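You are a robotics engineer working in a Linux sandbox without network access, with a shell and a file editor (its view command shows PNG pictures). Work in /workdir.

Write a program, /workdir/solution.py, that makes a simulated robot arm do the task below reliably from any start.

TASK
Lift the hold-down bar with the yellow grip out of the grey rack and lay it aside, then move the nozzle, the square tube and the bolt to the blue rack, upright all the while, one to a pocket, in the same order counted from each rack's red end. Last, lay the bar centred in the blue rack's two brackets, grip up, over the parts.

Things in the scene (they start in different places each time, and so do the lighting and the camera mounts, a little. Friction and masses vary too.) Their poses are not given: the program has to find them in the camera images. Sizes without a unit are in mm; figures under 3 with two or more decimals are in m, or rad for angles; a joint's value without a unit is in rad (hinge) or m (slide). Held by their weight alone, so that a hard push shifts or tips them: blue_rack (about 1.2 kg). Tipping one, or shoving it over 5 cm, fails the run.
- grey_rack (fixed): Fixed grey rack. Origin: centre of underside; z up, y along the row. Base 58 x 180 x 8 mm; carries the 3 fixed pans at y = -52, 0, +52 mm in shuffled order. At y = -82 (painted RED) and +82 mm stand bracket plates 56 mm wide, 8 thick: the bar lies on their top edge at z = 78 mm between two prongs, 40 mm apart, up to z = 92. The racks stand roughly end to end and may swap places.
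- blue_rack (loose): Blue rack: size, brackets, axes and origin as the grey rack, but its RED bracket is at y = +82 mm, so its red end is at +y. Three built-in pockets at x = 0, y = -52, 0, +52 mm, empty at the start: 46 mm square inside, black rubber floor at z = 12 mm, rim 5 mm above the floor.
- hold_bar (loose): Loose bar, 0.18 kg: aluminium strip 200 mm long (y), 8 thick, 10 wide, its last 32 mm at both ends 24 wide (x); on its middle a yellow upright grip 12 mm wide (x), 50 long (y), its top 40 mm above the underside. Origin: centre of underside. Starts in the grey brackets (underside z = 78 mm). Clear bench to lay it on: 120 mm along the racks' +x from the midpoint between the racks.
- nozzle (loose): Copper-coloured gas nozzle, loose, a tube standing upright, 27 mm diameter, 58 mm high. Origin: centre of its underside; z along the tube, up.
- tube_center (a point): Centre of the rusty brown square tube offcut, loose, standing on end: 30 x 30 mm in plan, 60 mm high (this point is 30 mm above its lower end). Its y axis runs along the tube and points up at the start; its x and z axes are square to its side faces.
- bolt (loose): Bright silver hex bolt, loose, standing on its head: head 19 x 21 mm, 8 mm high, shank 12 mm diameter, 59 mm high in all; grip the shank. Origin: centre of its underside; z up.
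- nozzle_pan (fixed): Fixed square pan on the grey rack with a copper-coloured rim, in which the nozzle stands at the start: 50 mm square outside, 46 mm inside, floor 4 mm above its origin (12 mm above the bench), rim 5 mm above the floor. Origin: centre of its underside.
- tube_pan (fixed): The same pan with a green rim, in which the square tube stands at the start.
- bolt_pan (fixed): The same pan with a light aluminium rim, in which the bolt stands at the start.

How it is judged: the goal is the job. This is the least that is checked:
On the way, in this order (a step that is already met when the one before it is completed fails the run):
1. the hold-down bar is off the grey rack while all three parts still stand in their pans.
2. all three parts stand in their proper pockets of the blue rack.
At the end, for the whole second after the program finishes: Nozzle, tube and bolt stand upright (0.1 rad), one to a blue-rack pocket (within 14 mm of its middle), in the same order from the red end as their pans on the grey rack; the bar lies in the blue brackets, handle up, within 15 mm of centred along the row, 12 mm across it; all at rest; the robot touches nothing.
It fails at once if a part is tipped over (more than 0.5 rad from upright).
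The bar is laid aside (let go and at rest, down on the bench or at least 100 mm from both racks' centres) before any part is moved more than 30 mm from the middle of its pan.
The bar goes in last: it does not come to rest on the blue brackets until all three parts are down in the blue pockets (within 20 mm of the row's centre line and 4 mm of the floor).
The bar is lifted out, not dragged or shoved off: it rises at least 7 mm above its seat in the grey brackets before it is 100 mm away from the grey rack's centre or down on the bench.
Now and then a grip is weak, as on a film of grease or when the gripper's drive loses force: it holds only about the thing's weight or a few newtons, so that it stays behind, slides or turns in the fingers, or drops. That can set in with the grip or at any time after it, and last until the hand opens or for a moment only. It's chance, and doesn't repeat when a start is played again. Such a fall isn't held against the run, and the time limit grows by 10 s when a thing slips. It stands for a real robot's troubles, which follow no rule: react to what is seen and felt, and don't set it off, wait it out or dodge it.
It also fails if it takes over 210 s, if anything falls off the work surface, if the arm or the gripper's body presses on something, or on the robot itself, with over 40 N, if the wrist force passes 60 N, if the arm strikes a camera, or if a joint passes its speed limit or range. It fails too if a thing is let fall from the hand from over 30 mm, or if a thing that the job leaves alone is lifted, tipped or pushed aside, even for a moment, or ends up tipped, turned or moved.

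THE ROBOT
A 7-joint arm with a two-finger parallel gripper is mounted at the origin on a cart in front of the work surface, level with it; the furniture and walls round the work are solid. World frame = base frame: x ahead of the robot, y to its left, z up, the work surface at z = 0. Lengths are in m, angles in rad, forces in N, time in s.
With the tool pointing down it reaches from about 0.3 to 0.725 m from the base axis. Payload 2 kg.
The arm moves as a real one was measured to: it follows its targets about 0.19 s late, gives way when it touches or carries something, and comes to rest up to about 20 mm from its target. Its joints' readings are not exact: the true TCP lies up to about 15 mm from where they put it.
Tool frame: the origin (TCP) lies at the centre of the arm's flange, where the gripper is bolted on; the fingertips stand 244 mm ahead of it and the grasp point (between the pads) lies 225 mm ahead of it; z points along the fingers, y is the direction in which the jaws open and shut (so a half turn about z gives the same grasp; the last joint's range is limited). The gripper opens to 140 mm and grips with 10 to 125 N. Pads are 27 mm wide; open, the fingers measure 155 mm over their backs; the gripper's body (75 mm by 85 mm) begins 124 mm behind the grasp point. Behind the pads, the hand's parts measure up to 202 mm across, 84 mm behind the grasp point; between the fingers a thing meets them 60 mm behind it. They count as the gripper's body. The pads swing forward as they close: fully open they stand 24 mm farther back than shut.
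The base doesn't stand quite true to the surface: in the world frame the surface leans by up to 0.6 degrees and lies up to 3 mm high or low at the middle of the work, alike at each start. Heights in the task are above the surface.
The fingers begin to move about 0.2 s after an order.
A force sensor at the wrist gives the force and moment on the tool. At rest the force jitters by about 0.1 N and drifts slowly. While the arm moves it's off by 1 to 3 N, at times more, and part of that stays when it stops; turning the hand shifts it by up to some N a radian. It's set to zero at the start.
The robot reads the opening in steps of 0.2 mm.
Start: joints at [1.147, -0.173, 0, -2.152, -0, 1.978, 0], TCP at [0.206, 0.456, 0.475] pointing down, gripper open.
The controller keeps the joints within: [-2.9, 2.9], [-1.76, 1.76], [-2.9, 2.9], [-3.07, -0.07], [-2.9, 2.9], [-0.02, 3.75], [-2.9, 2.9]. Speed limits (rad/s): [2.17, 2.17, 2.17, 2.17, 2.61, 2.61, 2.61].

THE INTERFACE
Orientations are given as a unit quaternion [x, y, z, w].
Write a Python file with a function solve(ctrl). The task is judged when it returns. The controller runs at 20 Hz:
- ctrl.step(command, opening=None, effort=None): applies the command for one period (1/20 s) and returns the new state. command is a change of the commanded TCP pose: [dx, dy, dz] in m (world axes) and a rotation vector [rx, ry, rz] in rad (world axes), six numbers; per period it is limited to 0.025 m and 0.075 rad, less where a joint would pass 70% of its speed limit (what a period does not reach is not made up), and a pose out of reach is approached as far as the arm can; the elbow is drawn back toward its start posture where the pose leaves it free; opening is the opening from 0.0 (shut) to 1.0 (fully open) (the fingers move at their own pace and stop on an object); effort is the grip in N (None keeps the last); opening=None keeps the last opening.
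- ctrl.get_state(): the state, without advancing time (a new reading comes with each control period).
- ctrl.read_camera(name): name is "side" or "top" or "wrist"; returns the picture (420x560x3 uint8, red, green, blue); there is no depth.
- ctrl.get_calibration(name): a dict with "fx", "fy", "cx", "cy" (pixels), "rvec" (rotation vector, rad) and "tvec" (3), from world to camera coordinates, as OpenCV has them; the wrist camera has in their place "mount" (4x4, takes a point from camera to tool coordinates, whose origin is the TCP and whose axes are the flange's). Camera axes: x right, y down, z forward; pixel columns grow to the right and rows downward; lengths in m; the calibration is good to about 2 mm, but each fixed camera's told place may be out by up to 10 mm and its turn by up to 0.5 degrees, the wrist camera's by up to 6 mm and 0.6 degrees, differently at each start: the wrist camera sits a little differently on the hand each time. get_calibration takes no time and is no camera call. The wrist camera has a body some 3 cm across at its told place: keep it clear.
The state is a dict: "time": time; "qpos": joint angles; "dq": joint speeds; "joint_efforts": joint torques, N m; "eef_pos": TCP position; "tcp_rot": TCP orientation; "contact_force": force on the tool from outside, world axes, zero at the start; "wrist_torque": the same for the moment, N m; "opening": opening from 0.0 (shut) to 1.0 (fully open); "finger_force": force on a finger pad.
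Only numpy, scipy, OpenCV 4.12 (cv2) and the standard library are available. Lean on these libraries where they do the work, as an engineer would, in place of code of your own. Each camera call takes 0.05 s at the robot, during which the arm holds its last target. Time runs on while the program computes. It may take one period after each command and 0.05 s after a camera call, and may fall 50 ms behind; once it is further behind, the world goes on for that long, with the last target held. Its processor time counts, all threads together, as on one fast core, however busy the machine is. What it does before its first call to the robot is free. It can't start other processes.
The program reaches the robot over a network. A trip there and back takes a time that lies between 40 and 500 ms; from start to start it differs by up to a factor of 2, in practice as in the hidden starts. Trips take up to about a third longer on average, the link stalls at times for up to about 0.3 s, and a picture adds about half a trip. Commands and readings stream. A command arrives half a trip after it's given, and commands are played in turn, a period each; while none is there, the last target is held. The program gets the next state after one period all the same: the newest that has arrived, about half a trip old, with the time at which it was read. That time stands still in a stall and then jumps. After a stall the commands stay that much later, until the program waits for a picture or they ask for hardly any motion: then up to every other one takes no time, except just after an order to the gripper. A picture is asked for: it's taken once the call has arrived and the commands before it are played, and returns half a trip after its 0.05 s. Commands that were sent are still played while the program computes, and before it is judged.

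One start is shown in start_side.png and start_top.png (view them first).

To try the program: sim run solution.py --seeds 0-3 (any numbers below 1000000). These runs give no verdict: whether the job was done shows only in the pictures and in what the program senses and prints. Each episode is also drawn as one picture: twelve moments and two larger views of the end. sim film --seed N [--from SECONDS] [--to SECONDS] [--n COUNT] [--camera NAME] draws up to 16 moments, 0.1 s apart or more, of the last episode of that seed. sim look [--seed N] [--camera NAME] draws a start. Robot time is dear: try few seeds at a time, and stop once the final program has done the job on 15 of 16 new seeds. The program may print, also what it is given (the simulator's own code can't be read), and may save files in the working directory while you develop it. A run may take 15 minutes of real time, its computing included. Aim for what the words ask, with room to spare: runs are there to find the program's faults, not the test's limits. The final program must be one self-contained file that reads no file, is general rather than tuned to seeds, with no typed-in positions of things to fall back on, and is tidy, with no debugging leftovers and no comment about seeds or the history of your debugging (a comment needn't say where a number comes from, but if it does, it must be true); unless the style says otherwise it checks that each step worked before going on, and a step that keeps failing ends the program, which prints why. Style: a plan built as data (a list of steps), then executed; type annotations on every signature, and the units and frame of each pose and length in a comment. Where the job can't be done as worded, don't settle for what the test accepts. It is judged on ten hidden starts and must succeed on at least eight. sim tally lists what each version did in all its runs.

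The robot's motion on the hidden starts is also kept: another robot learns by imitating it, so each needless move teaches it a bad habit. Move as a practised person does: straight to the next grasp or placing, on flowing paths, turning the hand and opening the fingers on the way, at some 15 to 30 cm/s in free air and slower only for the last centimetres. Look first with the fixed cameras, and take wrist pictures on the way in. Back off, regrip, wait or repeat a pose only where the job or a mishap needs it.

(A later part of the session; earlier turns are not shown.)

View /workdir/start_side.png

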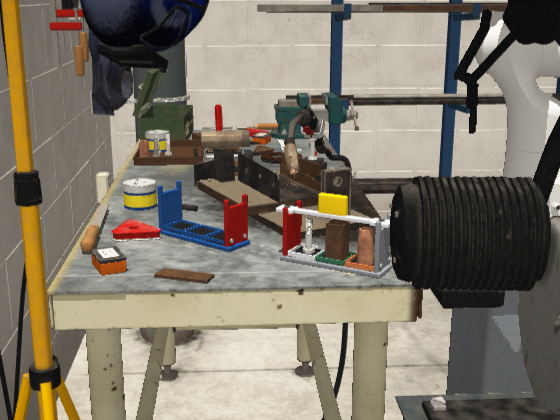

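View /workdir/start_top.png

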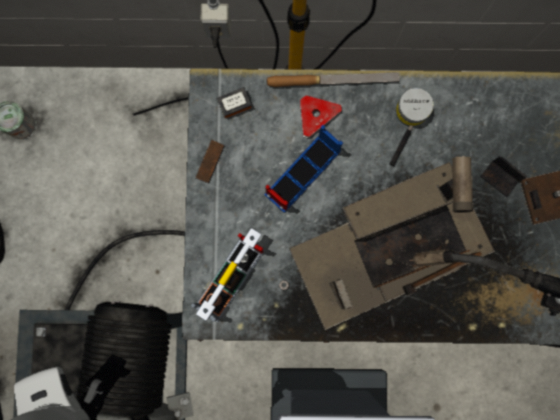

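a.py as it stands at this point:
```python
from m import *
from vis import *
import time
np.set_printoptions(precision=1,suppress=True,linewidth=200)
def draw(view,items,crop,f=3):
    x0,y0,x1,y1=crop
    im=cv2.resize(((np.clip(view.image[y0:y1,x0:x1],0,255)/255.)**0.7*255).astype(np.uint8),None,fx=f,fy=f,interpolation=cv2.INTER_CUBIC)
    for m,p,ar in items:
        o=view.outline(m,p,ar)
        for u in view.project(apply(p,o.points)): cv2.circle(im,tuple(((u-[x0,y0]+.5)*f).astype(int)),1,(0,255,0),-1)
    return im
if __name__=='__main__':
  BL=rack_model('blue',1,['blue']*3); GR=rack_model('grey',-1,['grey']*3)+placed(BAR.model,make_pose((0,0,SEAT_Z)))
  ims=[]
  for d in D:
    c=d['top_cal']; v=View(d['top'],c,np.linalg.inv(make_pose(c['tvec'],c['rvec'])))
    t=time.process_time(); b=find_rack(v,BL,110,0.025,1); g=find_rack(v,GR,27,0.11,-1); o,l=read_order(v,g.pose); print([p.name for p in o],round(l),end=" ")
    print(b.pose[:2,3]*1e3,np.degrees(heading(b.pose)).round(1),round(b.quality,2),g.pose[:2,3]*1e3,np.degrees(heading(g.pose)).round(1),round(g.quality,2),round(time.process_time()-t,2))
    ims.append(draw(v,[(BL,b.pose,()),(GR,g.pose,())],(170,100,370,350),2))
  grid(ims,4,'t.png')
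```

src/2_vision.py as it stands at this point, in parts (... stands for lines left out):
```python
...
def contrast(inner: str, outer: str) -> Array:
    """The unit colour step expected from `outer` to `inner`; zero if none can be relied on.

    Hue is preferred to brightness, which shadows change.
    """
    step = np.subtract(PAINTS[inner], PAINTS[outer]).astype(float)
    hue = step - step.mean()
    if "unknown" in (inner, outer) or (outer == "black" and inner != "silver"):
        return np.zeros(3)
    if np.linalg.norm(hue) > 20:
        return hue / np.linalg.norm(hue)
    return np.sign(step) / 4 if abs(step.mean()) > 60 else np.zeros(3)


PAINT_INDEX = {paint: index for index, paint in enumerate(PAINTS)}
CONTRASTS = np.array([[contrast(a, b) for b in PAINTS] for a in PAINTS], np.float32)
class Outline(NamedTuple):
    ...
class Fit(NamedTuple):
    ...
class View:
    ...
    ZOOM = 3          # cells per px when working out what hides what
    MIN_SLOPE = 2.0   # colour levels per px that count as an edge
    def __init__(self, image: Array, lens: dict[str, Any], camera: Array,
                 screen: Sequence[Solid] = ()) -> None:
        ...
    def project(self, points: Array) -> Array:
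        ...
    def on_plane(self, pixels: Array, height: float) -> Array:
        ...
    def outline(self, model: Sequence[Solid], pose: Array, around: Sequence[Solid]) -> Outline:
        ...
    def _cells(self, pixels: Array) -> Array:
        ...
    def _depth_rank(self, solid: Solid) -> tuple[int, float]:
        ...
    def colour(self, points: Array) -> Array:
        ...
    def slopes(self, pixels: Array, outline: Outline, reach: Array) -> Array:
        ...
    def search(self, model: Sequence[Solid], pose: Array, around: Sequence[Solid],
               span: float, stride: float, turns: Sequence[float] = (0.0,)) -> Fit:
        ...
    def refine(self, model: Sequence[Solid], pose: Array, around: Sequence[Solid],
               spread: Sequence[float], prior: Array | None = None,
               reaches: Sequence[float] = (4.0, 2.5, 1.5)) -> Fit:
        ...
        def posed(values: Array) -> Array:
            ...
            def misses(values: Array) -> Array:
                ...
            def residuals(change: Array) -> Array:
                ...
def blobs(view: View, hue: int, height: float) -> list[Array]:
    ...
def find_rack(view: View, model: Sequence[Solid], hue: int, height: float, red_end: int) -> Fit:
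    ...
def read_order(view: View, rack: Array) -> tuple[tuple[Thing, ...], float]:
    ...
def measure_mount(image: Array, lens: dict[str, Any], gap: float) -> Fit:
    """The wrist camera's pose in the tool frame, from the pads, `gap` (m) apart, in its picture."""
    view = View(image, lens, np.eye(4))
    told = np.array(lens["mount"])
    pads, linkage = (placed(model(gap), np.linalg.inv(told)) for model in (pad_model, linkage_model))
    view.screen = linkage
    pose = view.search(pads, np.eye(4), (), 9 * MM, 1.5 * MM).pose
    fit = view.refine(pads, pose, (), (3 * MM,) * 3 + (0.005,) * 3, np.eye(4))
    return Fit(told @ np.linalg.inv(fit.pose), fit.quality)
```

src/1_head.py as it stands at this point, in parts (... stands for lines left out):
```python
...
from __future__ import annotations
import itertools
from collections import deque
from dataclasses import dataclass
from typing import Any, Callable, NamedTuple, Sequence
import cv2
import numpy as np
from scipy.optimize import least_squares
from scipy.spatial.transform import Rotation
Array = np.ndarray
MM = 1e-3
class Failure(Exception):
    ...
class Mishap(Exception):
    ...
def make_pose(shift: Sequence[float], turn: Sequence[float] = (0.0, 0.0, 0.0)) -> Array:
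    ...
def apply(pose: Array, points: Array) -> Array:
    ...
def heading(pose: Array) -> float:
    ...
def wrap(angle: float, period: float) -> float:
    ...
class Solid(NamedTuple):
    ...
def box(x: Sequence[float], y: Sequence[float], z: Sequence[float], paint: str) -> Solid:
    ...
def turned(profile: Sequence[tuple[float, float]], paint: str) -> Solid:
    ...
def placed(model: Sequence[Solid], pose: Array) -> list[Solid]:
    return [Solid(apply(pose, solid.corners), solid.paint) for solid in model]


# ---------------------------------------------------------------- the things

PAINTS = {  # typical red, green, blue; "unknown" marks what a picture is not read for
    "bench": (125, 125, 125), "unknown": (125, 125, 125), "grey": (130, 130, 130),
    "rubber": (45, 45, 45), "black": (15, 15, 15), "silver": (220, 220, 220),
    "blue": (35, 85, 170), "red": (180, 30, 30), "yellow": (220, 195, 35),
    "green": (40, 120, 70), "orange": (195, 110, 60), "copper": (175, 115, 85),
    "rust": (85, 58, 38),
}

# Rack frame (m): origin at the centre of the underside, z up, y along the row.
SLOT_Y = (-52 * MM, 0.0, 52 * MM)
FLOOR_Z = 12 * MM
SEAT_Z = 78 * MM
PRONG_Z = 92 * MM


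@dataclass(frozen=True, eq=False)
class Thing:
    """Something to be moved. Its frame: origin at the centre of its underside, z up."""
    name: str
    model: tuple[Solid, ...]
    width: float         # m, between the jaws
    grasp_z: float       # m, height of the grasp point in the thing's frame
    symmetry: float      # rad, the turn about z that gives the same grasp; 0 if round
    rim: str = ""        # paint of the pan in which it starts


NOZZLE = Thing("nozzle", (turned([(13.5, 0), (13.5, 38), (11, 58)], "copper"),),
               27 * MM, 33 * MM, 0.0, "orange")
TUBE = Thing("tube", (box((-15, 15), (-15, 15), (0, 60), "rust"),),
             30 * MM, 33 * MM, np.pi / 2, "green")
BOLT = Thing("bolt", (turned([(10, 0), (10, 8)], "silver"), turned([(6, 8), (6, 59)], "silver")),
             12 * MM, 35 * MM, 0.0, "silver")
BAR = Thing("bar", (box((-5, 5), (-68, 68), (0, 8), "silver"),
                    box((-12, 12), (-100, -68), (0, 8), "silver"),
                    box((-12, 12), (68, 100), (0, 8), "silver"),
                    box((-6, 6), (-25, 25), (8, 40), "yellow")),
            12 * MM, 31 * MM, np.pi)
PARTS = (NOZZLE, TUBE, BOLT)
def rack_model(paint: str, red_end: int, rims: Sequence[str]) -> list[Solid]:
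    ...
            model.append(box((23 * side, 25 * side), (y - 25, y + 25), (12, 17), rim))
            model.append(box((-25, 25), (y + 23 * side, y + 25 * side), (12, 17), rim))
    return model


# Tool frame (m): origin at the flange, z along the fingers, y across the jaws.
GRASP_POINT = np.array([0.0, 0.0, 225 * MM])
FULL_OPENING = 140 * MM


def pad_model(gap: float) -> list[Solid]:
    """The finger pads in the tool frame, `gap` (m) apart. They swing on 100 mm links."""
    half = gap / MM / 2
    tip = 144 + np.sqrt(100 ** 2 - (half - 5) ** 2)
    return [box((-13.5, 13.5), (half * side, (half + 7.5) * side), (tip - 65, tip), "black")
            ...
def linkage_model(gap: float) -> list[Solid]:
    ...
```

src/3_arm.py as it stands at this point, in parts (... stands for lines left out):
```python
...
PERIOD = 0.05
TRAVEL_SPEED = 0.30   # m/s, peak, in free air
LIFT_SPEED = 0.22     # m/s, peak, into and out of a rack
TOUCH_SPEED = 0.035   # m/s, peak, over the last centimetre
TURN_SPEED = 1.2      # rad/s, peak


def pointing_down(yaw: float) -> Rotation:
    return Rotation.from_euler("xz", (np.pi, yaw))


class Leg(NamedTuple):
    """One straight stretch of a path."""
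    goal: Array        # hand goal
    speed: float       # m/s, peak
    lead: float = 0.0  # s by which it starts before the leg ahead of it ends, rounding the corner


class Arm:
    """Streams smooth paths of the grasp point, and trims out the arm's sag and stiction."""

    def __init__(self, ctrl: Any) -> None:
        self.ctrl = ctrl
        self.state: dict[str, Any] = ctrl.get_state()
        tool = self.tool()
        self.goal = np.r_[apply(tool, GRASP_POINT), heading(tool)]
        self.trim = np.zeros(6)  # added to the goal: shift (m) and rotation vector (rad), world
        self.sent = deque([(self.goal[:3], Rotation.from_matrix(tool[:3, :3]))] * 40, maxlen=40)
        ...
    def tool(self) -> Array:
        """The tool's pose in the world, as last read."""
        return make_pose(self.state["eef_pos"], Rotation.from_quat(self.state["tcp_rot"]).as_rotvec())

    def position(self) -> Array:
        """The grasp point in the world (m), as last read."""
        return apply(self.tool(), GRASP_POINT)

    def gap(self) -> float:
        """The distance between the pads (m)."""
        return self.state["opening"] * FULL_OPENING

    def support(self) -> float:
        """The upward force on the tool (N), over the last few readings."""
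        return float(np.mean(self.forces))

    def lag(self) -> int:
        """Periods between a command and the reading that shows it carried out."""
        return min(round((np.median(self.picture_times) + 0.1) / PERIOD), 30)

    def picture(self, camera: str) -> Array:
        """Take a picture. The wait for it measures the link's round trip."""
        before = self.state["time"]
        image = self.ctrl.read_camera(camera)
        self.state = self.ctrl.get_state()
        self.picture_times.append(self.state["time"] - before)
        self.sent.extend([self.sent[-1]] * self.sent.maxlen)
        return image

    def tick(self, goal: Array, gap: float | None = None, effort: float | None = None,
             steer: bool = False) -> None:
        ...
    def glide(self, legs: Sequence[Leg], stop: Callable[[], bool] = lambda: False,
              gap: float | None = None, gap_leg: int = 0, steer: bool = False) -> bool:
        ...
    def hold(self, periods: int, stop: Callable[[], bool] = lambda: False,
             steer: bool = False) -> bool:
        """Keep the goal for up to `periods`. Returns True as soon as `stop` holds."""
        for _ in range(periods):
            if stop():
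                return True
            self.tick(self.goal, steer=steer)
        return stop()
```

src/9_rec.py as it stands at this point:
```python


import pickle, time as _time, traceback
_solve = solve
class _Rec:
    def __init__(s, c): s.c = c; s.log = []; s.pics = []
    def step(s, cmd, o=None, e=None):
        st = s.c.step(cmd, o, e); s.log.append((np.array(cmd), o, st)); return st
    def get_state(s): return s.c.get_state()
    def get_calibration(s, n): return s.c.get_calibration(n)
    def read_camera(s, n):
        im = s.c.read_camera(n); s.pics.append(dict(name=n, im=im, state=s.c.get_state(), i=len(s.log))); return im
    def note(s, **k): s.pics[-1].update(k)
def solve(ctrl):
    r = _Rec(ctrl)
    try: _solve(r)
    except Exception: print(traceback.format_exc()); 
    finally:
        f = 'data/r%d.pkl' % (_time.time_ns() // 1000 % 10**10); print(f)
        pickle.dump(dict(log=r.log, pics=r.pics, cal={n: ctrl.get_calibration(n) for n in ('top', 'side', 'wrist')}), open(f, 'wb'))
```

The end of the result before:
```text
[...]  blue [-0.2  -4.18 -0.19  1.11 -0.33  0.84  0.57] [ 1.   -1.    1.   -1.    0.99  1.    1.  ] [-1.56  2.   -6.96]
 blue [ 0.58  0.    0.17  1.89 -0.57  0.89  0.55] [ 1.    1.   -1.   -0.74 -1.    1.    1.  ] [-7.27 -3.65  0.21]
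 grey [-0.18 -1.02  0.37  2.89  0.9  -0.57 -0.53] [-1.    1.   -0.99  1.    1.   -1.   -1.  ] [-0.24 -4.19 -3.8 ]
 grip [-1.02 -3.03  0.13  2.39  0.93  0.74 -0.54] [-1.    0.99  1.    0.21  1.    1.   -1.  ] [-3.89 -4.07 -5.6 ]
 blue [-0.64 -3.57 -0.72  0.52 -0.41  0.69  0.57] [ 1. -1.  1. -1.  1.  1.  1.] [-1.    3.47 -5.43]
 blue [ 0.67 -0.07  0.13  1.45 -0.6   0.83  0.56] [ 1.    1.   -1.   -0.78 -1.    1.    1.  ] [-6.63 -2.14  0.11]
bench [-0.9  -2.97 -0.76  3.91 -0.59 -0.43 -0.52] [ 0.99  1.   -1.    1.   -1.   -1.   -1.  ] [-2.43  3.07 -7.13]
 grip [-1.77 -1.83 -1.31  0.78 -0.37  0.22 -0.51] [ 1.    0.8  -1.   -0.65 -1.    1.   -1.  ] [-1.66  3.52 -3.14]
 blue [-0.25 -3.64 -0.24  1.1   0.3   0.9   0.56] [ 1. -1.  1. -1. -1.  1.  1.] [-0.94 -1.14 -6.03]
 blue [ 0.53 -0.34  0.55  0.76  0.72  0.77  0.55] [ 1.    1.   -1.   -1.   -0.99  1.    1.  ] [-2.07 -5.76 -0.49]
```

```bash
cd /workdir; python3 - <<'E'
s=open('src/2_vision.py').read()
s=s.replace('''    if "unknown" in (inner, outer) or (outer == "black" and inner != "silver"):''','''    if "unknown" in (inner, outer):''')
s=s.replace('''    view = View(image, lens, np.eye(4))
    told = np.array(lens["mount"])
    pads, linkage = (placed(model(gap), np.linalg.inv(told)) for model in (pad_model, linkage_model))
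    view.screen = linkage
''','''    told = np.array(lens["mount"])
    pads = placed(pad_model(gap), np.linalg.inv(told))
    view = View(image, lens, np.eye(4), placed(linkage_model(gap), np.linalg.inv(told)))
''')
open('src/2_vision.py','w').write(s)
s=open('src/1_head.py').read()
s=s.replace('''    symmetry: float      # rad, the turn about z that gives the same grasp; 0 if round
''','''    symmetry: float      # rad, the turn about z that gives the same grasp; 0 if round
    leeway: float        # m, how far off the middle of its place it may end up, on each axis
''')
s=s.replace('27 * MM, 33 * MM, 0.0,','27 * MM, 35 * MM, 0.0, 9.5 * MM,').replace('30 * MM, 33 * MM, np.pi / 2,','30 * MM, 35 * MM, np.pi / 2, 8.5 * MM,').replace('12 * MM, 35 * MM, 0.0,','12 * MM, 37 * MM, 0.0, 9.5 * MM,').replace('31 * MM, np.pi)','31 * MM, np.pi, 8.5 * MM)')
s=s.replace('''FULL_OPENING = 140 * MM
''','''TIP_REACH = 19 * MM  # of the fingertips past the grasp point
FULL_OPENING = 140 * MM
''')
open('src/1_head.py','w').write(s)
E
cat > src/3_arm.py <<'E'
# ---------------------------------------------------------------- motion

PERIOD = 0.05         # s
TRAVEL_SPEED = 0.33   # m/s, peak, in free air
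LIFT_SPEED = 0.24     # m/s, peak, into and out of a rack
TOUCH_SPEED = 0.05    # m/s, peak, over the last two centimetres
TURN_SPEED = 1.3      # rad/s, peak
SAG = 4 * MM          # how far below its target the hand comes to rest


def pointing_down(yaw: float) -> Rotation:
    return Rotation.from_euler("xz", (np.pi, yaw))


def at_height(goal: Array, z: float) -> Array:
    """The hand goal moved to the world height `z` (m)."""
    return np.array([goal[0], goal[1], z, goal[3]])


def never() -> bool:
    return False


class Leg(NamedTuple):
    """One straight stretch of a path."""
    goal: Array                # hand goal
    speed: float               # m/s, peak
    lead: float = 0.0          # s by which it starts before the leg ahead of it ends
    gap: float | None = None   # m, to set the fingers to as it starts
    trim: Array | None = None  # to change over to along it


class Arm:
    """Streams smooth paths of the grasp point, and trims out the arm's sag and stiction.

    The trim is added to every goal: a shift (m) and a rotation vector (rad), in the world.
    """

    def __init__(self, ctrl: Any) -> None:
        self.ctrl = ctrl
        self.state: dict[str, Any] = ctrl.get_state()
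        self.goal = np.r_[self.position(), heading(self.tool())]
        self.trim = np.zeros(6)
        self.sent = deque([(self.position(), self.attitude())] * 40, maxlen=40)
        self.forces: deque[float] = deque([0.0], maxlen=3)
        self.picture_times: list[float] = []

    def attitude(self) -> Rotation:
        return Rotation.from_quat(self.state["tcp_rot"])

    def tool(self) -> Array:
        """The tool's pose in the world, as last read."""
        return make_pose(self.state["eef_pos"], self.attitude().as_rotvec())

    def position(self) -> Array:
        """The grasp point in the world (m), as last read."""
        return apply(self.tool(), GRASP_POINT)

    def gap(self) -> float:
        """The distance between the pads (m)."""
        return self.state["opening"] * FULL_OPENING

    def support(self) -> float:
        """The upward force on the tool (N), over the last few readings."""
        return float(np.mean(self.forces))

    def lag(self) -> int:
        """Periods between a command and the reading that shows it carried out."""
        return min(round((np.median(self.picture_times) + 0.15) / PERIOD), 30)

    def needed_trim(self, age: int = 1) -> Array:
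        """The trim that makes up for how the hand now misses the command of `age` periods ago."""
        point, turn = self.sent[-age]
        miss = np.r_[(point - self.position())[:2], SAG, (turn * self.attitude().inv()).as_rotvec()]
        limit = np.repeat((20 * MM, 0.06), 3)
        return np.clip(miss, -limit, limit)

    def picture(self, camera: str) -> Array:
        """Take a picture. The wait for it measures the link's round trip."""
        before = self.state["time"]
        image = self.ctrl.read_camera(camera)
        self.state = self.ctrl.get_state()
        self.picture_times.append(self.state["time"] - before)
        self.sent.extend([self.sent[-1]] * self.sent.maxlen)
        return image

    def tick(self, goal: Array, gap: float | None = None, effort: float | None = None) -> None:
        """Command the hand goal, and if given the fingers' gap (m) and grip (N), for one period."""
        last_point, last_turn = self.sent[-1]
        point = goal[:3] + self.trim[:3]
        turn = Rotation.from_rotvec(self.trim[3:]) * pointing_down(goal[3])
        shift = point - turn.apply(GRASP_POINT) - (last_point - last_turn.apply(GRASP_POINT))
        self.state = self.ctrl.step(np.r_[shift, (turn * last_turn.inv()).as_rotvec()],
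                                    None if gap is None else gap / FULL_OPENING, effort)
        self.goal = goal
        self.sent.append((point, turn))
        self.forces.append(self.state["contact_force"][2])

    def glide(self, legs: Sequence[Leg], stop: Callable[[], bool] = never) -> bool:
        """Follow the legs as one flowing path. Breaks off, returning True, once `stop` holds."""
        knots = [np.r_[self.goal, self.trim]]
        for leg in legs:
            knots.append(np.r_[leg.goal, knots[-1][4:] if leg.trim is None else leg.trim])
        moves = np.diff(knots, axis=0)
        spans = np.array([max(1.875 * np.linalg.norm(move[:3]) / leg.speed,
                              1.875 * abs(move[3]) / TURN_SPEED, 0.35)
                          for move, leg in zip(moves, legs)])
        starts = np.zeros(len(legs))
        for k in range(1, len(legs)):
            starts[k] = starts[k - 1] + max(spans[k - 1] - legs[k].lead, 0.0)
        for time in np.arange(PERIOD, max(starts + spans) + PERIOD / 2, PERIOD):
            phase = np.clip((time - starts) / spans, 0, 1)
            knot = knots[0] + (phase ** 3 * (10 - 15 * phase + 6 * phase ** 2)) @ moves
            gaps = [leg.gap for leg, start in zip(legs, starts)
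                    if leg.gap is not None and time - PERIOD <= start < time]
            self.trim = knot[4:]
            self.tick(knot[:4], gaps[-1] if gaps else None)
            if stop():
                return True
        return False

    def hold(self, periods: int, stop: Callable[[], bool] = never) -> bool:
        """Keep the goal for up to `periods`. Returns True as soon as `stop` holds."""
        for _ in range(periods):
            if stop():
                return True
            self.tick(self.goal)
        return stop()


E
cat > src/4_job.py <<'E'
# ---------------------------------------------------------------- what is known of the scene

class Place(NamedTuple):
    """A spot on the centre line of a site: "grey" (rack), "blue" (rack) or "bench"."""
    site: str
    y: float  # m, in the site's frame
    z: float  # m, in the site's frame, of the underside of a thing resting there


class Scene:
    """The poses of the sites in the world, and of each resting thing in its site's frame."""

    GOOD_FIT = 0.55

    def __init__(self, top: View) -> None:
        seat = make_pose((0, 0, SEAT_Z))
        self.models = {"blue": rack_model("blue", 1, ["blue"] * 3)}
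        blue = find_rack(top, self.models["blue"], 110, 25 * MM, 1)
        loaded = rack_model("grey", -1, ["grey"] * 3) + placed(BAR.model, seat)
        grey = find_rack(top, loaded, 27, 110 * MM, -1)
        if min(blue.quality, grey.quality) < 0.4:
            raise Mishap("the top camera does not show both racks")
        self.order, lead = read_order(top, grey.pose)
        if lead < 2:
            raise Mishap("the top camera does not show the order of the pans")
        self.models["grey"] = rack_model("grey", -1, [part.rim for part in self.order])
        self.sites = {"grey": grey.pose, "blue": blue.pose, "bench": np.eye(4)}
        self.resting = {part: ("grey", make_pose((0, y, FLOOR_Z)))
                        for part, y in zip(self.order, SLOT_Y)}
        self.resting[BAR] = ("grey", seat)
        self.seen: set[str] = set()  # the racks that the wrist camera has measured
        self._site_bench()

    def _site_bench(self) -> None:
        """The clear bench: 120 mm along the racks' +x from the midpoint between them."""
        middle = (self.sites["grey"] + self.sites["blue"]) / 2
        self.sites["bench"] = (make_pose(middle[:3, 3], (0, 0, heading(middle)))
                               @ make_pose((120 * MM, 0, 0)))

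    def pose(self, thing: Thing) -> Array:
        """A resting thing's pose in the world."""
        site, pose = self.resting[thing]
        return self.sites[site] @ pose

    def set_pose(self, thing: Thing, site: str, pose: Array) -> None:
        """Note that the thing rests on the site, at `pose` in the world."""
        self.resting[thing] = (site, np.linalg.inv(self.sites[site]) @ pose)

    def solids(self, without: Thing | str | None = None) -> list[Solid]:
        """Both racks and the resting things, in the world, less the thing or rack named."""
        models = [(model, self.sites[rack]) for rack, model in self.models.items() if rack != without]
        models += [(thing.model, self.pose(thing)) for thing in self.resting if thing is not without]
        return [solid for model, pose in models for solid in placed(model, pose)]

    def is_at(self, thing: Thing, place: Place) -> bool:
        if thing not in self.resting or self.resting[thing][0] != place.site:
            return False
        pose = self.resting[thing][1]
        if place.site == "bench":
            return abs(pose[0, 3]) + 100 * MM * abs(pose[0, 1]) < 30 * MM
        return bool(np.abs(pose[:2, 3] - (0, place.y)).max() < thing.leeway)

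    def measure_rack(self, view: View, rack: str) -> None:
        """Update the rack's pose, and with it all on it, from a wrist picture."""
        model, before, around = self.models[rack], self.sites[rack], self.solids(rack)
        if rack in self.seen:
            start = view.search(model, before, around, 8 * MM, 2 * MM).pose
        else:
            load = [solid for thing, (site, pose) in self.resting.items() if site == rack
                    for solid in placed(thing.model, pose)]
            start = view.search(model + load, before, (), 36 * MM, 3 * MM).pose
        self.sites[rack] = start
        prior = start if rack in self.seen else make_pose(start[:3, 3], (0, 0, heading(start)))
        depth, tilt = (3 * MM, 0.003) if rack in self.seen else (10 * MM, 0.008)
        fit = view.refine(model, start, self.solids(rack),
                          (10 * MM, 10 * MM, depth, tilt, tilt, 0.03), prior)
        if fit.quality < self.GOOD_FIT:
            self.sites[rack] = before
            self.seen.discard(rack)
            raise Mishap(f"the wrist camera does not show the {rack} rack")
        self.sites[rack] = fit.pose
        if rack == "grey" and not self.seen:  # the top camera is out by much the same at both racks
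            self.sites["blue"] = make_pose(fit.pose[:3, 3] - before[:3, 3]) @ self.sites["blue"]
            self._site_bench()
        self.seen.add(rack)

    def fit_thing(self, view: View, thing: Thing, site: str, guess: Array, span: float,
                  turns: Sequence[float]) -> Fit:
        """The thing standing within `span` (m) and at one of `turns` (rad) of `guess` (world)."""
        around = self.solids(thing)
        pose = view.search(thing.model, guess, around, span, 1.5 * MM,
                           turns if thing.symmetry else (0.0,)).pose
        spread = (5 * MM, 5 * MM, 2 * MM * (site == "bench"), 0, 0, 0.1 * bool(thing.symmetry))
        return view.refine(thing.model, pose, around, spread, reaches=(2.5, 1.5))

    def measure_thing(self, view: View, thing: Thing) -> None:
        """Update a resting thing's pose from a wrist picture."""
        site = self.resting[thing][0]
        turns = (-0.04, 0.0, 0.04) if thing is BAR else (-0.2, -0.1, 0.0, 0.1, 0.2)
        fit = self.fit_thing(view, thing, site, self.pose(thing), 12 * MM, turns)
        if fit.quality < self.GOOD_FIT:
            raise Mishap(f"the {thing.name} is not standing where it was")
        self.set_pose(thing, site, fit.pose)

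    def seek(self, view: View, thing: Thing, near: Array) -> bool:
        """Look for a lost thing, standing upright, outward from the world point `near` (m)."""
        self.resting.pop(thing, None)
        spots = []
        for rack in self.models:
            places = [(0, 0, SEAT_Z)] if thing is BAR else [(0, y, FLOOR_Z) for y in SLOT_Y]
            spots += [(rack, self.sites[rack] @ make_pose(place)) for place in places]
        bench = self.sites["bench"]
        if thing is BAR:
            spots += [("bench", make_pose((0, 0, bench[2, 3])) @ pose)
                      for pose in blobs(view, 27, bench[2, 3] + 35 * MM)]
        else:
            grid = np.arange(-90, 91, 30) * MM
            tiles = [np.array([near[0] + x, near[1] + y, bench[2, 3]]) for x in grid for y in grid]
            spots += [("bench", make_pose(tile, (0, 0, heading(bench)))) for tile in tiles
                      if not self._under_rack(tile)]
        turns = np.linspace(-0.08, 0.08, 5) if thing is BAR else np.linspace(-0.65, 0.65, 6)
        best_site, best = "", Fit(np.eye(4), 0.0)
        for site, guess in sorted(spots, key=lambda spot: np.hypot(*(spot[1][:2, 3] - near[:2]))):
            if np.hypot(*(guess[:2, 3] - near[:2])) > 150 * MM or best.quality > 0.8:
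                break
            fit = self.fit_thing(view, thing, site, guess, 16.5 * MM, turns)
            if fit.quality > best.quality:
                best_site, best = site, fit
        if best.quality > 0.65:
            self.set_pose(thing, best_site, best.pose)
        return thing in self.resting

    def _under_rack(self, point: Array) -> bool:
        return any(np.all(np.abs(apply(np.linalg.inv(self.sites[rack]), point)[:2]) < (0.03, 0.09))
                   for rack in self.models)


# ---------------------------------------------------------------- the job

GRIP_FORCE = 30.0              # N
TOUCH_FORCE = 3.5              # N, a thing has been set down
PRESS_FORCE = 10.0             # N, the way down is blocked
APPROACH_GAP = 64 * MM         # between the pads on the way to a grasp
CARRY_Z = PRONG_Z + 42 * MM    # m above the bench: a carried thing's underside, room to slip included
PASS_Z = PRONG_Z + 28 * MM     # m above the bench: the empty fingertips
LOOK_SHORT = 22 * MM           # height above a grasp or placing at which the picture is taken
ATTEMPTS = 4


class Step(NamedTuple):
    """Take the thing from wherever it rests and set it down at the target."""
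    thing: Thing
    target: Place


def make_plan(order: Sequence[Thing]) -> list[Step]:
    """`order` is counted from the grey rack's red end, at -y; the blue rack's red end is at +y."""
    return [Step(BAR, Place("bench", 0.0, 0.0)),
            *(Step(part, Place("blue", y, FLOOR_Z)) for part, y in zip(order, reversed(SLOT_Y))),
            Step(BAR, Place("blue", 0.0, SEAT_Z))]


def survey(arm: Arm) -> Scene:
    lens = arm.ctrl.get_calibration("top")
    camera = np.linalg.inv(make_pose(lens["tvec"], lens["rvec"]))
    for _ in range(ATTEMPTS):
        try:
            return Scene(View(arm.picture("top"), lens, camera))
        except Mishap as mishap:
            reason = mishap
    raise Failure(reason)


class Worker:
    """Carries out the plan's steps."""

    def __init__(self, arm: Arm, scene: Scene) -> None:
        self.arm, self.scene = arm, scene
        self.lens = arm.ctrl.get_calibration("wrist")
        self.mount: Array | None = None  # the wrist camera's pose in the tool frame
        self.held: Thing | None = None
        self.grip = np.eye(4)            # the held thing's pose in the tool frame
        self.last_held = np.zeros(3)     # m, world: where the step's thing was last known to be
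        self.trims = {site: np.array([0, 0, SAG, 0, 0, 0]) for site in scene.sites}
        # Of the two headings that put the jaws across the row, the one nearer the wrist's middle.
        grey = scene.sites["grey"]
        azimuth = np.arctan2(grey[1, 3], grey[0, 3])
        self.row_yaw = azimuth + wrap(heading(grey) + np.pi / 2 - azimuth, np.pi)

    def execute(self, step: Step) -> None:
        thing, target = step
        for attempt in range(ATTEMPTS):
            try:
                if attempt and self.held is None:
                    self.find_again(thing)
                if self.held is None and not self.scene.is_at(thing, target):
                    self.pick(thing)
                if self.held is not None:
                    self.put(thing, target)
                print(f"{self.arm.state['time']:.1f} s: {thing.name} is in place ({target.site})")
                return
            except Mishap as mishap:
                reason = mishap
                print(f"{self.arm.state['time']:.1f} s: {reason}")
        raise Failure(f"the {thing.name} is not in place after {ATTEMPTS} attempts: {reason}")

    def withdraw(self) -> None:
        """Lift the hand clear of everything."""
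        self.arm.glide([Leg(at_height(self.arm.goal, max(self.pass_height(), self.arm.goal[2])),
                            LIFT_SPEED)])

    # ---- seeing and feeling

    def look(self, site: str | None) -> View:
        """Take a wrist picture, and measure the site's rack in it."""
        arm = self.arm
        image = arm.picture("wrist")
        self.check_held()
        tool, gap = arm.tool(), arm.gap()
        if self.mount is None:
            fit = measure_mount(image, self.lens, gap)
            if fit.quality < 0.6:
                raise Mishap("the wrist camera does not show the finger pads")
            self.mount = fit.pose
        hand = pad_model(gap) + linkage_model(gap)
        if self.held is not None:
            self.measure_grip(View(image, self.lens, tool @ self.mount))
            hand += placed(self.held.model, self.grip)
        screen = [Solid(solid.corners, "unknown") for solid in placed(hand, tool)]
        view = View(image, self.lens, tool @ self.mount, screen)
        if site in self.scene.models:
            self.scene.measure_rack(view, site)
        return view

    def measure_grip(self, view: View) -> None:
        """Follow the held thing if it has slid or turned between the pads."""
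        tool = self.arm.tool()
        spread = (1.5 * MM, 3 * MM, 3 * MM, 0.02, 0, 0)
        best = view.refine(self.held.model, tool @ self.grip, (), spread, reaches=(2.5, 1.5))
        if best.quality < 0.6:
            pivot = make_pose((0, 0, self.held.grasp_z))
            for slide, turn in itertools.product(np.arange(0, 41, 8) * MM, np.linspace(-0.3, 0.3, 7)):
                start = (tool @ self.grip @ make_pose((0, 0, -slide)) @ pivot
                         @ make_pose((0, 0, 0), (turn, 0, 0)) @ np.linalg.inv(pivot))
                fit = view.refine(self.held.model, start, (), (1.5 * MM, 4 * MM, 5 * MM, 0.06, 0, 0),
                                  reaches=(4.0, 1.5))
                if fit.quality > best.quality + 0.03:
                    best = fit
        if best.quality >= 0.6:
            self.grip = np.linalg.inv(tool) @ best.pose

    def dropped(self) -> bool:
        """Whether the fingers have shut on nothing; while they have not, notes where they are."""
        if self.held is None:
            return False
        if self.arm.gap() < self.held.width / 2:
            return True
        if self.arm.gap() > 0.85 * self.held.width:
            self.last_held = self.arm.position()
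        return False

    def check_held(self) -> None:
        if self.dropped():
            name, self.held = self.held.name, None
            raise Mishap(f"the {name} slipped out of the fingers")

    # ---- goals

    def across(self, pose: Array) -> float:
        """The hand's yaw (rad, world) that puts the jaws along the x axis of `pose` (world)."""
        return self.row_yaw + wrap(heading(pose) + np.pi / 2 - self.row_yaw, np.pi)

    def grasp_goal(self, thing: Thing) -> Array:
        pose, site = self.scene.pose(thing), self.scene.resting[thing][0]
        yaw = self.across(pose if thing is BAR else self.scene.sites[site])
        if thing is TUBE:  # the jaws square up what the brackets leave no room to follow
            room = np.pi / 4 if site == "bench" else 0.15
            yaw += np.clip(wrap(heading(pose) - yaw, thing.symmetry), -room, room)
        return np.r_[apply(pose, np.array([0, 0, thing.grasp_z])), yaw]

    def place_goal(self, target: Place) -> Array:
        site = self.scene.sites[target.site]
        yaw = self.across(site)
        reach = pointing_down(yaw).apply(self.grip[:3, 3] - GRASP_POINT)
        return np.r_[apply(site, np.array([0, target.y, target.z])) - reach, yaw]

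    def pass_height(self) -> float:
        """The world height (m) at which the grasp point may cross the racks."""
        bench = self.scene.sites["bench"][2, 3]
        if self.held is not None:
            return bench + CARRY_Z + self.grip[2, 3] - GRASP_POINT[2]
        seated = BAR in self.scene.resting and self.scene.resting[BAR][0] != "bench"
        return bench + PASS_Z + TIP_REACH + (36 * MM if seated else 0.0)

    # ---- moves

    def way_to(self, goal: Array, site: str, gap: float | None = None) -> list[Leg]:
        """Up, over and down to the hand goal, with the corners rounded."""
        start, trim = self.arm.goal, self.trims[site]
        if np.hypot(*(goal - start)[:2]) < 6 * MM:
            return [Leg(goal, LIFT_SPEED, gap=gap, trim=trim)]
        if start[2] > self.pass_height() - 5 * MM:
            legs = []
        else:
            legs = [Leg(at_height(start, self.pass_height()), LIFT_SPEED)]
        height = max(self.pass_height(), goal[2])
        legs.append(Leg(at_height(goal, height), TRAVEL_SPEED, 0.38, gap, trim))
        if goal[2] < height:
            legs.append(Leg(goal, LIFT_SPEED, 0.38))
        return legs

    def approach(self, goal: Array, site: str, gap: float | None = None) -> None:
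        """Go to the hand goal and come to rest there, minding the grip and the way down."""
        arm = self.arm
        free = arm.support()

        def trouble() -> bool:
            return self.dropped() or arm.support() > free + PRESS_FORCE

        if arm.glide(self.way_to(goal, site, gap), trouble) or arm.hold(4, trouble):
            self.check_held()
            arm.tick(at_height(arm.goal, arm.position()[2] + LOOK_SHORT))
            arm.hold(8)

    def way_in(self, goal: Array, site: str) -> list[Leg]:
        """The last stretch: line up over the hand goal, and go straight down to it."""
        self.trims[site] = self.arm.needed_trim()
        aside = np.hypot(*(goal[:2] - self.arm.position()[:2]))
        lead = 0.35 if aside < 3 * MM else 0.15
        speed = TOUCH_SPEED * max(1.0, (self.arm.goal[2] - goal[2]) / (25 * MM))
        return [Leg(at_height(goal, self.arm.goal[2]), 0.1, trim=self.trims[site]),
                Leg(goal, speed, lead)]

    def pick(self, thing: Thing) -> None:
        arm, scene = self.arm, self.scene
        site = scene.resting[thing][0]
        goal = self.grasp_goal(thing)
        self.last_held = goal[:3]
        known = site == "bench" or site in scene.seen
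        self.approach(at_height(goal, goal[2] + LOOK_SHORT if known else self.pass_height()),
                      site, APPROACH_GAP)
        scene.measure_thing(self.look(site), thing)
        free = arm.support()
        if arm.glide(self.way_in(self.grasp_goal(thing), site),
                     lambda: arm.support() > free + PRESS_FORCE):
            raise Mishap(f"the way down to the {thing.name} is blocked")
        arm.tick(arm.goal, 0.0, GRIP_FORCE)
        firm = arm.hold(arm.lag() + 25, lambda: arm.state["finger_force"] > GRIP_FORCE / 2
                        and arm.gap() < thing.width + 3 * MM)
        if not firm or arm.gap() < thing.width - 5 * MM:
            raise Mishap(f"no firm grip on the {thing.name}")
        # The jaws centre the thing and square it up; along the pads it stays where it was.
        grip = np.linalg.inv(arm.tool()) @ scene.pose(thing)
        side = np.sign(grip[1, 0]) if thing is BAR else 1.0
        self.grip = make_pose((grip[0, 3], 0, grip[2, 3]), pointing_down(side * np.pi / 2).as_rotvec())
        self.held = thing
        del scene.resting[thing]

    def put(self, thing: Thing, target: Place) -> None:
        arm, scene, site = self.arm, self.scene, target.site
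        if site != "bench" and site not in scene.seen:
            self.approach(at_height(self.place_goal(target), self.pass_height()), site)
            self.look(site)
        goal = self.place_goal(target)
        self.approach(at_height(goal, goal[2] + LOOK_SHORT), site)
        self.look(site)
        self.set_down(self.place_goal(target), site)
        pose = np.linalg.inv(scene.sites[site]) @ arm.tool() @ self.grip
        scene.resting[thing] = (site, make_pose((*pose[:2, 3], target.z), (0, 0, heading(pose))))
        self.held = None
        arm.tick(at_height(arm.goal, arm.position()[2]), thing.width + 24 * MM)
        arm.hold(7)
        scene.measure_thing(self.look(site), thing)
        if not scene.is_at(thing, target):
            raise Mishap(f"the {thing.name} came to rest off the middle of its place")

    def set_down(self, goal: Array, site: str) -> None:
        """Lower the held thing to the hand goal, and on until its support is felt."""
        arm = self.arm
        free = arm.support()

        def landed() -> bool:
            level = arm.position()[2] < goal[2] + 4 * MM
            return self.dropped() or arm.support() > free + (TOUCH_FORCE if level else PRESS_FORCE)

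        felt = (arm.glide(self.way_in(at_height(goal, goal[2] - 4 * MM), site), landed)
                or arm.glide([Leg(at_height(goal, goal[2] - 20 * MM), 0.018)], landed)
                or arm.hold(arm.lag(), landed))
        self.check_held()
        if not felt:
            raise Mishap(f"nothing was felt under the {self.held.name}")

    def find_again(self, thing: Thing) -> None:
        """Open the hand and look for the thing from above where it was last known to be."""
        arm = self.arm
        arm.tick(arm.goal, APPROACH_GAP)
        arm.hold(6)
        site = min(self.scene.sites,
                   key=lambda name: np.hypot(*(self.scene.sites[name][:2, 3] - self.last_held[:2])))
        height = self.pass_height() + 36 * MM * (thing is BAR)
        self.approach(np.r_[self.last_held[:2], height, self.across(self.scene.sites[site])], site)
        self.scene.resting.pop(thing, None)
        if not self.scene.seek(self.look(site), thing, self.last_held):
            raise Mishap(f"the {thing.name} is nowhere to be seen standing upright")


def solve(ctrl: Any) -> None:
    arm = Arm(ctrl)
    try:
        scene = survey(arm)
        worker = Worker(arm, scene)
        for step in make_plan(scene.order):
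            worker.execute(step)
        worker.withdraw()
    except Failure as failure:
        print(f"Stopped: {failure}")
E
cat > src/9_rec.py <<'E'


import pickle, time as _time, traceback
_solve = solve
def mm(v): return np.round(np.asarray(v) * 1e3, 1).tolist()
class _Rec:
    def __init__(s, c): s.c = c; s.log = []; s.pics = []
    def step(s, cmd, o=None, e=None):
        st = s.c.step(cmd, o, e); s.log.append((np.array(cmd), o, st)); return st
    def get_state(s): return s.c.get_state()
    def get_calibration(s, n): return s.c.get_calibration(n)
    def read_camera(s, n):
        im = s.c.read_camera(n); s.pics.append(dict(name=n, im=im, state=s.c.get_state(), i=len(s.log))); return im
_Q = []
_refine = View.refine
def _r(s, *a, **k):
    f = _refine(s, *a, **k); _Q.append(round(f.quality, 2)); return f
View.refine = _r
_look = Worker.look
def _l(w, site):
    _Q.clear(); g = w.grip; old = w.scene.sites[site]
    try: return _look(w, site)
    finally:
        sc = w.scene
        w.arm.ctrl.pics[-1].update(frame=site, mount=w.mount, frames=dict(sc.sites), where={t.name: x for t, x in sc.resting.items()}, held=w.held and (w.held.name, w.grip, g), order=[p.name for p in sc.order])
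        print('   look', len(w.arm.ctrl.pics) - 1, site, 'd', mm((sc.sites[site] - old)[:3, 3]), 'q', _Q[:1] + _Q[1:][-2:], 'miss', mm(w.arm.position() - w.arm.goal[:3]), *(('grip d', mm((w.grip - g)[:3, 3]), mm(w.grip[0, 2])) if w.held else ()))
Worker.look = _l
_mt = Scene.measure_thing
def _m(s, v, t):
    old = s.resting[t][1]
    try: _mt(s, v, t)
    finally: print('      ', t.name, mm(old[:3, 3]), '->', mm(s.resting[t][1][:3, 3]), 'q', _Q[-1])
Scene.measure_thing = _m
_pick = Worker.pick
def _p(w, t):
    _pick(w, t); print('   GRASP err', mm(w.arm.position() - w.arm.goal[:3]), 'gap', mm(w.arm.gap()))
Worker.pick = _p
_sd = Worker.set_down
def _s(w, g, site):
    f = w.arm.support(); _sd(w, g, site); print('   PLACE err', mm(w.arm.position() - g[:3]), 'cmd', mm(w.arm.goal[2] - g[2]), 'F %.1f' % (w.arm.support() - f), 'trim', mm(w.arm.trim))
Worker.set_down = _s
def solve(ctrl):
    r = _Rec(ctrl)
    try: _solve(r)
    except Exception: print(traceback.format_exc()); 
    finally:
        f = 'data/r%d.pkl' % (_time.time_ns() // 1000 % 10**10); print(f)
        pickle.dump(dict(log=r.log, pics=r.pics, cal={n: ctrl.get_calibration(n) for n in ('top', 'side', 'wrist')}), open(f, 'wb'))
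E
cat src/[1-49]_*.py > dev.py; sim run dev.py --seeds 1-3
```

```text
seed 1: ran (68.49 s, 1.02 s of it while the program computed)
  peaks (forces smoothed over 0.04 s; joint_speed as a share of its limit): {'wrist_N': 8.53, 'joint_speed': 0.49}
  printed:
       look 1 grey d [18.7, -20.0, 5.8] q [1.0, 0.98] miss [-0.5, -2.0, 0.2]
           bar [0.0, 0.0, 78.0] -> [0.4, 7.8, 78.0] q 0.98
       GRASP err [-1.1, -0.5, 1.5] gap 10.7
    7.0 s: the bar slipped out of the fingers
       look 2 grey d [-1.1, 2.1, 0.7] q [0.89] miss [5.6, -1.6, -4.8]
       look 3 grey d [0.4, -4.6, -5.0] q [0.97] miss [-2.1, 0.7, -0.2]
           bar [6.6, 7.0, 78.0] -> [7.2, 7.1, 78.0] q 0.92
       GRASP err [0.7, -0.2, 4.2] gap 10.9
       look 4 bench d [0.0, 0.0, 0.0] q [0.71] miss [-4.5, 0.5, -6.1] grip d [-1.3, 0.2, 0.3] -8.0
       PLACE err [-0.4, -0.9, -3.4] cmd -4.7 F 5.5 trim [4.5, -0.5, 4.0, -5.8, -22.8, -15.2]
       look 5 bench d [0.0, 0.0, 0.0] q [] miss [1.1, -1.0, 0.3]
           bar [-0.9, -0.2, 0.0] -> [-0.9, -0.8, -4.3] q 0.92
    16.4 s: bar is in place (bench)
       look 6 grey d [0.8, 2.7, 5.3] q [0.94] miss [-1.5, -3.2, -3.4]
           nozzle [0.0, -52.0, 12.0] -> [-0.1, -48.9, 12.0] q 1.0
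       GRASP err [1.8, 0.8, 3.2] gap 24.4
       look 7 blue d [0.3, 4.3, -0.7] q [0.96, 0.97] miss [0.9, -1.2, -0.7] grip d [-0.2, 0.4, 3.8] 6.8
       look 8 blue d [-0.2, 3.4, -1.6] q [0.9, 0.9] miss [-5.1, -2.3, -1.2] grip d [0.2, 0.2, 2.0] 20.1
       PLACE err [1.7, 0.5, -1.6] cmd -17.2 F 3.8 trim [5.1, 2.3, 4.0, 0.7, -23.9, -15.0]
       look 9 blue d [-1.8, -0.5, 2.4] q [0.89] miss [2.0, 0.4, 0.1]
           nozzle [1.5, 50.8, 12.0] -> [2.6, 50.1, 12.0] q 0.83
    28.5 s: nozzle is in place (blue)
       look 10 grey d [0.0, 0.8, -0.6] q [0.99] miss [-1.9, 0.9, -3.0]
           tube [0.0, 0.0, 12.0] -> [1.4, -0.7, 12.0] q 0.99
       GRASP err [1.4, 2.9, 2.9] gap 29.2
       look 11 blue d [1.4, 0.4, -1.0] q [0.98, 0.95] miss [-0.6, 0.1, -3.3] grip d [-0.2, 0.1, 1.8] -12.5
       PLACE err [0.9, 0.1, -0.9] cmd -8.8 F 3.7 trim [5.8, 2.1, 4.0, 0.4, -25.8, -15.1]
       look 12 blue d [-1.4, -0.3, 0.7] q [0.95] miss [1.7, 0.0, 0.1]
           tube [0.7, -0.8, 12.0] -> [2.0, -1.1, 12.0] q 1.0
    38.9 s: tube is in place (blue)
       look 13 grey d [2.1, -0.2, 0.3] q [0.87] miss [-0.2, -0.3, -2.3]
           bolt [0.0, 52.0, 12.0] -> [0.1, 50.8, 12.0] q 0.86
       GRASP err [0.2, 1.2, 2.6] gap 10.5
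       look 14 blue d [1.9, -0.7, -1.0] q [0.54, 0.42, 0.93] miss [0.8, 1.2, -2.0] grip d [11.3, -0.4, 0.0] -254.6
       PLACE err [0.6, -0.2, 3.2] cmd -4.2 F 5.2 trim [5.0, 0.9, 4.0, -3.2, -23.3, -14.3]
       look 15 blue d [-1.5, 0.2, 0.5] q [0.94] miss [1.0, -0.3, 0.1]
           bolt [0.4, -52.7, 12.0] -> [1.0, -39.4, 12.0] q 0.9
    48.3 s: the bolt came to rest off the middle of its place
       look 16 blue d [-0.3, -2.0, 0.8] q [0.97] miss [8.8, 2.0, 2.2]
       look 17 blue d [1.3, 2.4, -1.0] q [0.95] miss [1.3, -1.6, -1.2]
           bolt [1.1, -40.9, 12.0] -> [1.1, -39.5, 12.0] q 0.88
       GRASP err [1.8, -0.9, 3.9] gap 10.5
       look 18 blue d [0.1, 0.0, -0.4] q [0.58, 0.55, 0.93] miss [-0.2, -0.2, -3.1] grip d [0.0, 0.0, 0.0] 0.0
       PLACE err [0.4, 0.3, 0.3] cmd -4.7 F 3.7 trim [3.9, 2.7, 4.0, 13.6, -15.0, 0.2]
       look 19 blue d [-1.3, -0.3, 0.4] q [0.92] miss [0.7, 0.4, 0.2]
           bolt [0.5, -52.6, 12.0] -> [2.1, -53.7, 12.0] q 0.89
    57.3 s: bolt is in place (blue)
       look 20 bench d [0.0, 0.0, 0.0] q [] miss [-1.4, -1.6, -2.0]
           bar [-0.9, -0.8, -4.3] -> [3.3, -3.6, -4.3] q 0.92
       GRASP err [-0.2, -6.2, 3.2] gap 10.9
       look 21 blue d [1.2, -0.8, -1.4] q [0.71, 0.99] miss [3.6, -0.3, -6.0] grip d [-2.3, 0.3, -2.0] 0.6
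       PLACE err [-0.1, -2.2, -1.6] cmd -17.8 F 3.8 trim [0.3, 3.0, 4.0, 24.8, -18.2, -27.1]
       look 22 blue d [-0.6, 0.3, 1.8] q [0.97] miss [0.9, -2.3, 0.1]
           bar [-1.3, -1.5, 78.0] -> [-0.1, -3.0, 78.0] q 0.91
    66.4 s: bar is in place (blue)
    data/r5461648431.pkl
seed 2: ran (61.24 s, 0.45 s of it while the program computed)
  peaks (forces smoothed over 0.04 s; joint_speed as a share of its limit): {'wrist_N': 8.8, 'joint_speed': 0.51}
  printed:
       look 1 grey d [3.3, -6.0, 4.6] q [0.98, 0.97] miss [-7.0, -2.2, 2.9]
           bar [0.0, 0.0, 78.0] -> [-0.3, -0.6, 78.0] q 0.91
       GRASP err [4.0, 1.2, 2.9] gap 10.7
       look 2 bench d [0.0, 0.0, 0.0] q [0.87] miss [-2.4, -5.9, -6.5] grip d [-1.4, 0.1, 1.9] -18.5
       PLACE err [1.2, 1.1, -0.2] cmd -18.3 F 3.9 trim [2.4, 5.9, 4.0, 32.1, -7.7, 12.2]
       look 3 bench d [0.0, 0.0, 0.0] q [] miss [1.8, 3.2, -0.0]
           bar [1.9, -0.1, 0.0] -> [3.0, -0.0, -3.4] q 0.93
    12.7 s: bar is in place (bench)
       look 4 grey d [0.1, 2.2, 0.6] q [0.96] miss [3.2, -0.0, 0.6]
           tube [0.0, -52.0, 12.0] -> [-1.8, -51.0, 12.0] q 0.96
       GRASP err [1.3, -0.5, 4.4] gap 29.2
       look 5 blue d [0.4, -3.7, -1.3] q [0.99, 0.98] miss [-0.0, -5.1, -4.4] grip d [-0.3, 0.3, 1.2] -5.3
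       look 6 blue d [-0.8, 0.7, -1.2] q [1.0, 0.95] miss [-2.9, -5.2, -5.7] grip d [0.1, -0.0, -0.1] -8.2
       PLACE err [-0.3, 0.3, 4.0] cmd -6.6 F 5.8 trim [2.9, 5.2, 4.0, 27.9, -13.4, 4.0]
       look 7 blue d [-1.9, 0.2, 2.1] q [0.94] miss [0.1, 1.6, 0.2]
           tube [0.2, 52.3, 12.0] -> [1.4, 50.6, 12.0] q 0.94
    24.2 s: tube is in place (blue)
       look 8 grey d [-0.3, -0.5, -0.6] q [0.98] miss [-1.2, 0.7, 0.6]
           nozzle [0.0, 0.0, 12.0] -> [2.0, 1.7, 12.0] q 0.9
       GRASP err [1.6, 0.4, 4.4] gap 24.4
       look 9 blue d [0.9, -0.3, 0.7] q [0.97, 0.94] miss [0.3, 0.6, -4.2] grip d [-1.8, 0.4, 0.1] 14.6
       PLACE err [-0.7, 2.4, 0.6] cmd -9.6 F 3.7 trim [2.5, 4.6, 4.0, 26.5, -13.1, 14.0]
       look 10 blue d [-1.6, 0.9, 0.2] q [0.93] miss [-0.7, 5.1, 0.1]
           nozzle [1.5, 2.4, 12.0] -> [3.3, 1.2, 12.0] q 0.8
    35.0 s: nozzle is in place (blue)
       look 11 grey d [-1.3, 1.7, -0.4] q [0.9] miss [-0.0, -0.8, 0.5]
           bolt [0.0, 52.0, 12.0] -> [-3.4, 53.1, 12.0] q 0.78
       GRASP err [1.4, 0.5, 4.6] gap 10.5
       look 12 blue d [2.1, -0.7, -0.2] q [0.67, 0.95] miss [0.1, 0.7, -4.6] grip d [-0.8, 0.4, 3.1] -9.4
       PLACE err [-0.5, 4.7, -4.0] cmd -20.0 F 3.5 trim [2.4, 3.8, 4.0, 23.6, -13.8, 14.8]
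       look 13 blue d [-1.7, -0.5, -0.3] q [0.91] miss [-0.2, 4.6, 0.1]
           bolt [3.7, -47.6, 12.0] -> [5.3, -47.7, 12.0] q 0.94
    48.2 s: bolt is in place (blue)
       look 14 bench d [0.0, 0.0, 0.0] q [] miss [-1.5, 7.1, -2.8]
           bar [3.0, -0.0, -3.4] -> [3.6, -1.5, -4.4] q 0.94
       GRASP err [0.4, -1.0, 3.0] gap 10.9
       look 15 blue d [0.5, 4.3, -1.8] q [0.88, 0.96] miss [0.5, -2.5, -3.6] grip d [-0.5, 0.0, -3.4] -15.7
       PLACE err [-0.3, 1.8, -0.1] cmd -16.5 F 3.7 trim [1.9, 6.4, 4.0, 22.9, -16.5, 12.4]
       look 16 blue d [-0.3, -4.3, 2.9] q [0.94] miss [-0.4, 4.0, 0.0]
           bar [1.3, 1.5, 78.0] -> [4.7, 4.6, 78.0] q 0.84
    58.9 s: bar is in place (blue)
    data/r5438450152.pkl
seed 3: ran (58.81 s, 0.67 s of it while the program computed)
  peaks (forces smoothed over 0.04 s; joint_speed as a share of its limit): {'wrist_N': 7.08, 'joint_speed': 0.48}
  printed:
       look 1 grey d [10.6, 1.3, 4.0] q [0.96, 0.98] miss [-0.5, -2.1, 0.1]
           bar [0.0, 0.0, 78.0] -> [-2.7, 3.5, 78.0] q 0.87
       GRASP err [-1.1, -0.3, 1.5] gap 10.9
       look 2 bench d [0.0, 0.0, 0.0] q [0.79] miss [-5.3, 1.7, -6.6] grip d [-0.1, 0.0, -0.8] -51.1
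       PLACE err [0.2, -0.7, 1.7] cmd -6.0 F 3.7 trim [5.3, -1.7, 4.0, -2.0, -21.6, -16.4]
       look 3 bench d [0.0, 0.0, 0.0] q [] miss [1.0, -0.4, 0.3]
           bar [-0.3, -0.6, 0.0] -> [-0.6, 0.2, -0.7] q 0.9
    12.1 s: bar is in place (bench)
       look 4 grey d [1.5, 1.3, 2.7] q [0.96] miss [-4.2, -2.5, -2.2]
           nozzle [0.0, -52.0, 12.0] -> [-1.2, -53.0, 12.0] q 0.94
       GRASP err [2.7, 0.8, 3.1] gap 24.2
       look 5 blue d [1.4, 3.2, -1.4] q [0.97, 0.98] miss [1.7, -3.6, -0.2] grip d [-1.8, 0.3, 1.5] -0.1
       look 6 blue d [-0.6, 3.7, 1.0] q [0.96, 0.94] miss [-5.6, -2.3, -0.8] grip d [-0.0, 0.1, 0.7] 6.8
       PLACE err [1.6, -0.1, 1.6] cmd -8.0 F 5.1 trim [5.6, 2.3, 4.0, 0.6, -23.4, -14.6]
       look 7 blue d [-1.2, -0.2, 1.4] q [0.93] miss [1.6, 0.2, 0.2]
           nozzle [1.1, 50.6, 12.0] -> [2.1, 49.8, 12.0] q 0.88
    24.9 s: nozzle is in place (blue)
       look 8 grey d [0.8, 0.6, 1.2] q [0.96] miss [-0.5, 0.6, -1.5]
           bolt [0.0, 0.0, 12.0] -> [-1.2, -3.3, 12.0] q 1.0
       GRASP err [-0.9, 3.3, 2.4] gap 10.5
       look 9 blue d [1.2, 0.3, -0.9] q [0.5, 0.48, 0.97] miss [0.1, 0.5, -1.0] grip d [0.7, 0.7, 13.6] -1.3
       PLACE err [1.6, 0.4, -10.5] cmd -20.0 F 5.2 trim [5.5, 1.8, 4.0, -0.7, -23.6, -14.7]
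       look 10 blue d [-1.2, -0.3, 1.0] q [0.96] miss [1.7, 0.4, 0.1]
           bolt [1.4, -0.9, 12.0] -> [3.3, 1.3, 12.0] q 0.98
    37.1 s: bolt is in place (blue)
       look 11 grey d [0.5, 0.9, 0.8] q [0.98] miss [0.1, -0.3, -1.0]
           tube [0.0, 52.0, 12.0] -> [-0.0, 52.7, 12.0] q 1.0
       GRASP err [1.4, 1.2, 3.2] gap 29.2
       look 12 blue d [2.2, -0.9, -0.9] q [0.97, 0.9] miss [-1.1, 1.3, -2.9] grip d [-2.8, -0.1, 1.5] -9.3
       PLACE err [1.7, -0.7, 0.9] cmd -7.3 F 5.7 trim [6.6, 0.5, 4.0, -2.6, -24.9, -14.8]
       look 13 blue d [-1.7, 0.3, 0.3] q [0.92] miss [2.1, -0.7, 0.2]
           tube [0.8, -53.8, 12.0] -> [1.6, -55.7, 12.0] q 0.99
    47.1 s: tube is in place (blue)
       look 14 bench d [0.0, 0.0, 0.0] q [] miss [-0.6, -1.1, -1.0]
           bar [-0.6, 0.2, -0.7] -> [3.8, -2.9, 1.5] q 0.91
       GRASP err [-3.2, -1.7, 3.1] gap 10.7
       look 15 blue d [1.5, -1.0, -2.3] q [0.76, 0.99] miss [4.3, -1.6, -5.2] grip d [-2.3, 0.2, -0.1] -27.0
       PLACE err [-0.3, -3.6, 2.4] cmd -5.5 F 4.1 trim [2.3, 2.1, 4.0, 13.4, -25.4, -21.1]
       look 16 blue d [-1.0, 0.1, 2.5] q [0.97] miss [0.5, -3.7, 0.2]
           bar [-2.6, -2.7, 78.0] -> [-1.4, -3.4, 78.0] q 0.93
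    56.5 s: bar is in place (blue)
    data/r5433388177.pkl
seed 1 drawn, picture: /workdir/pics/film_20_1.png
seed 2 drawn, picture: /workdir/pics/film_20_2.png
seed 3 drawn, picture: /workdir/pics/film_20_3.png
3 run
```

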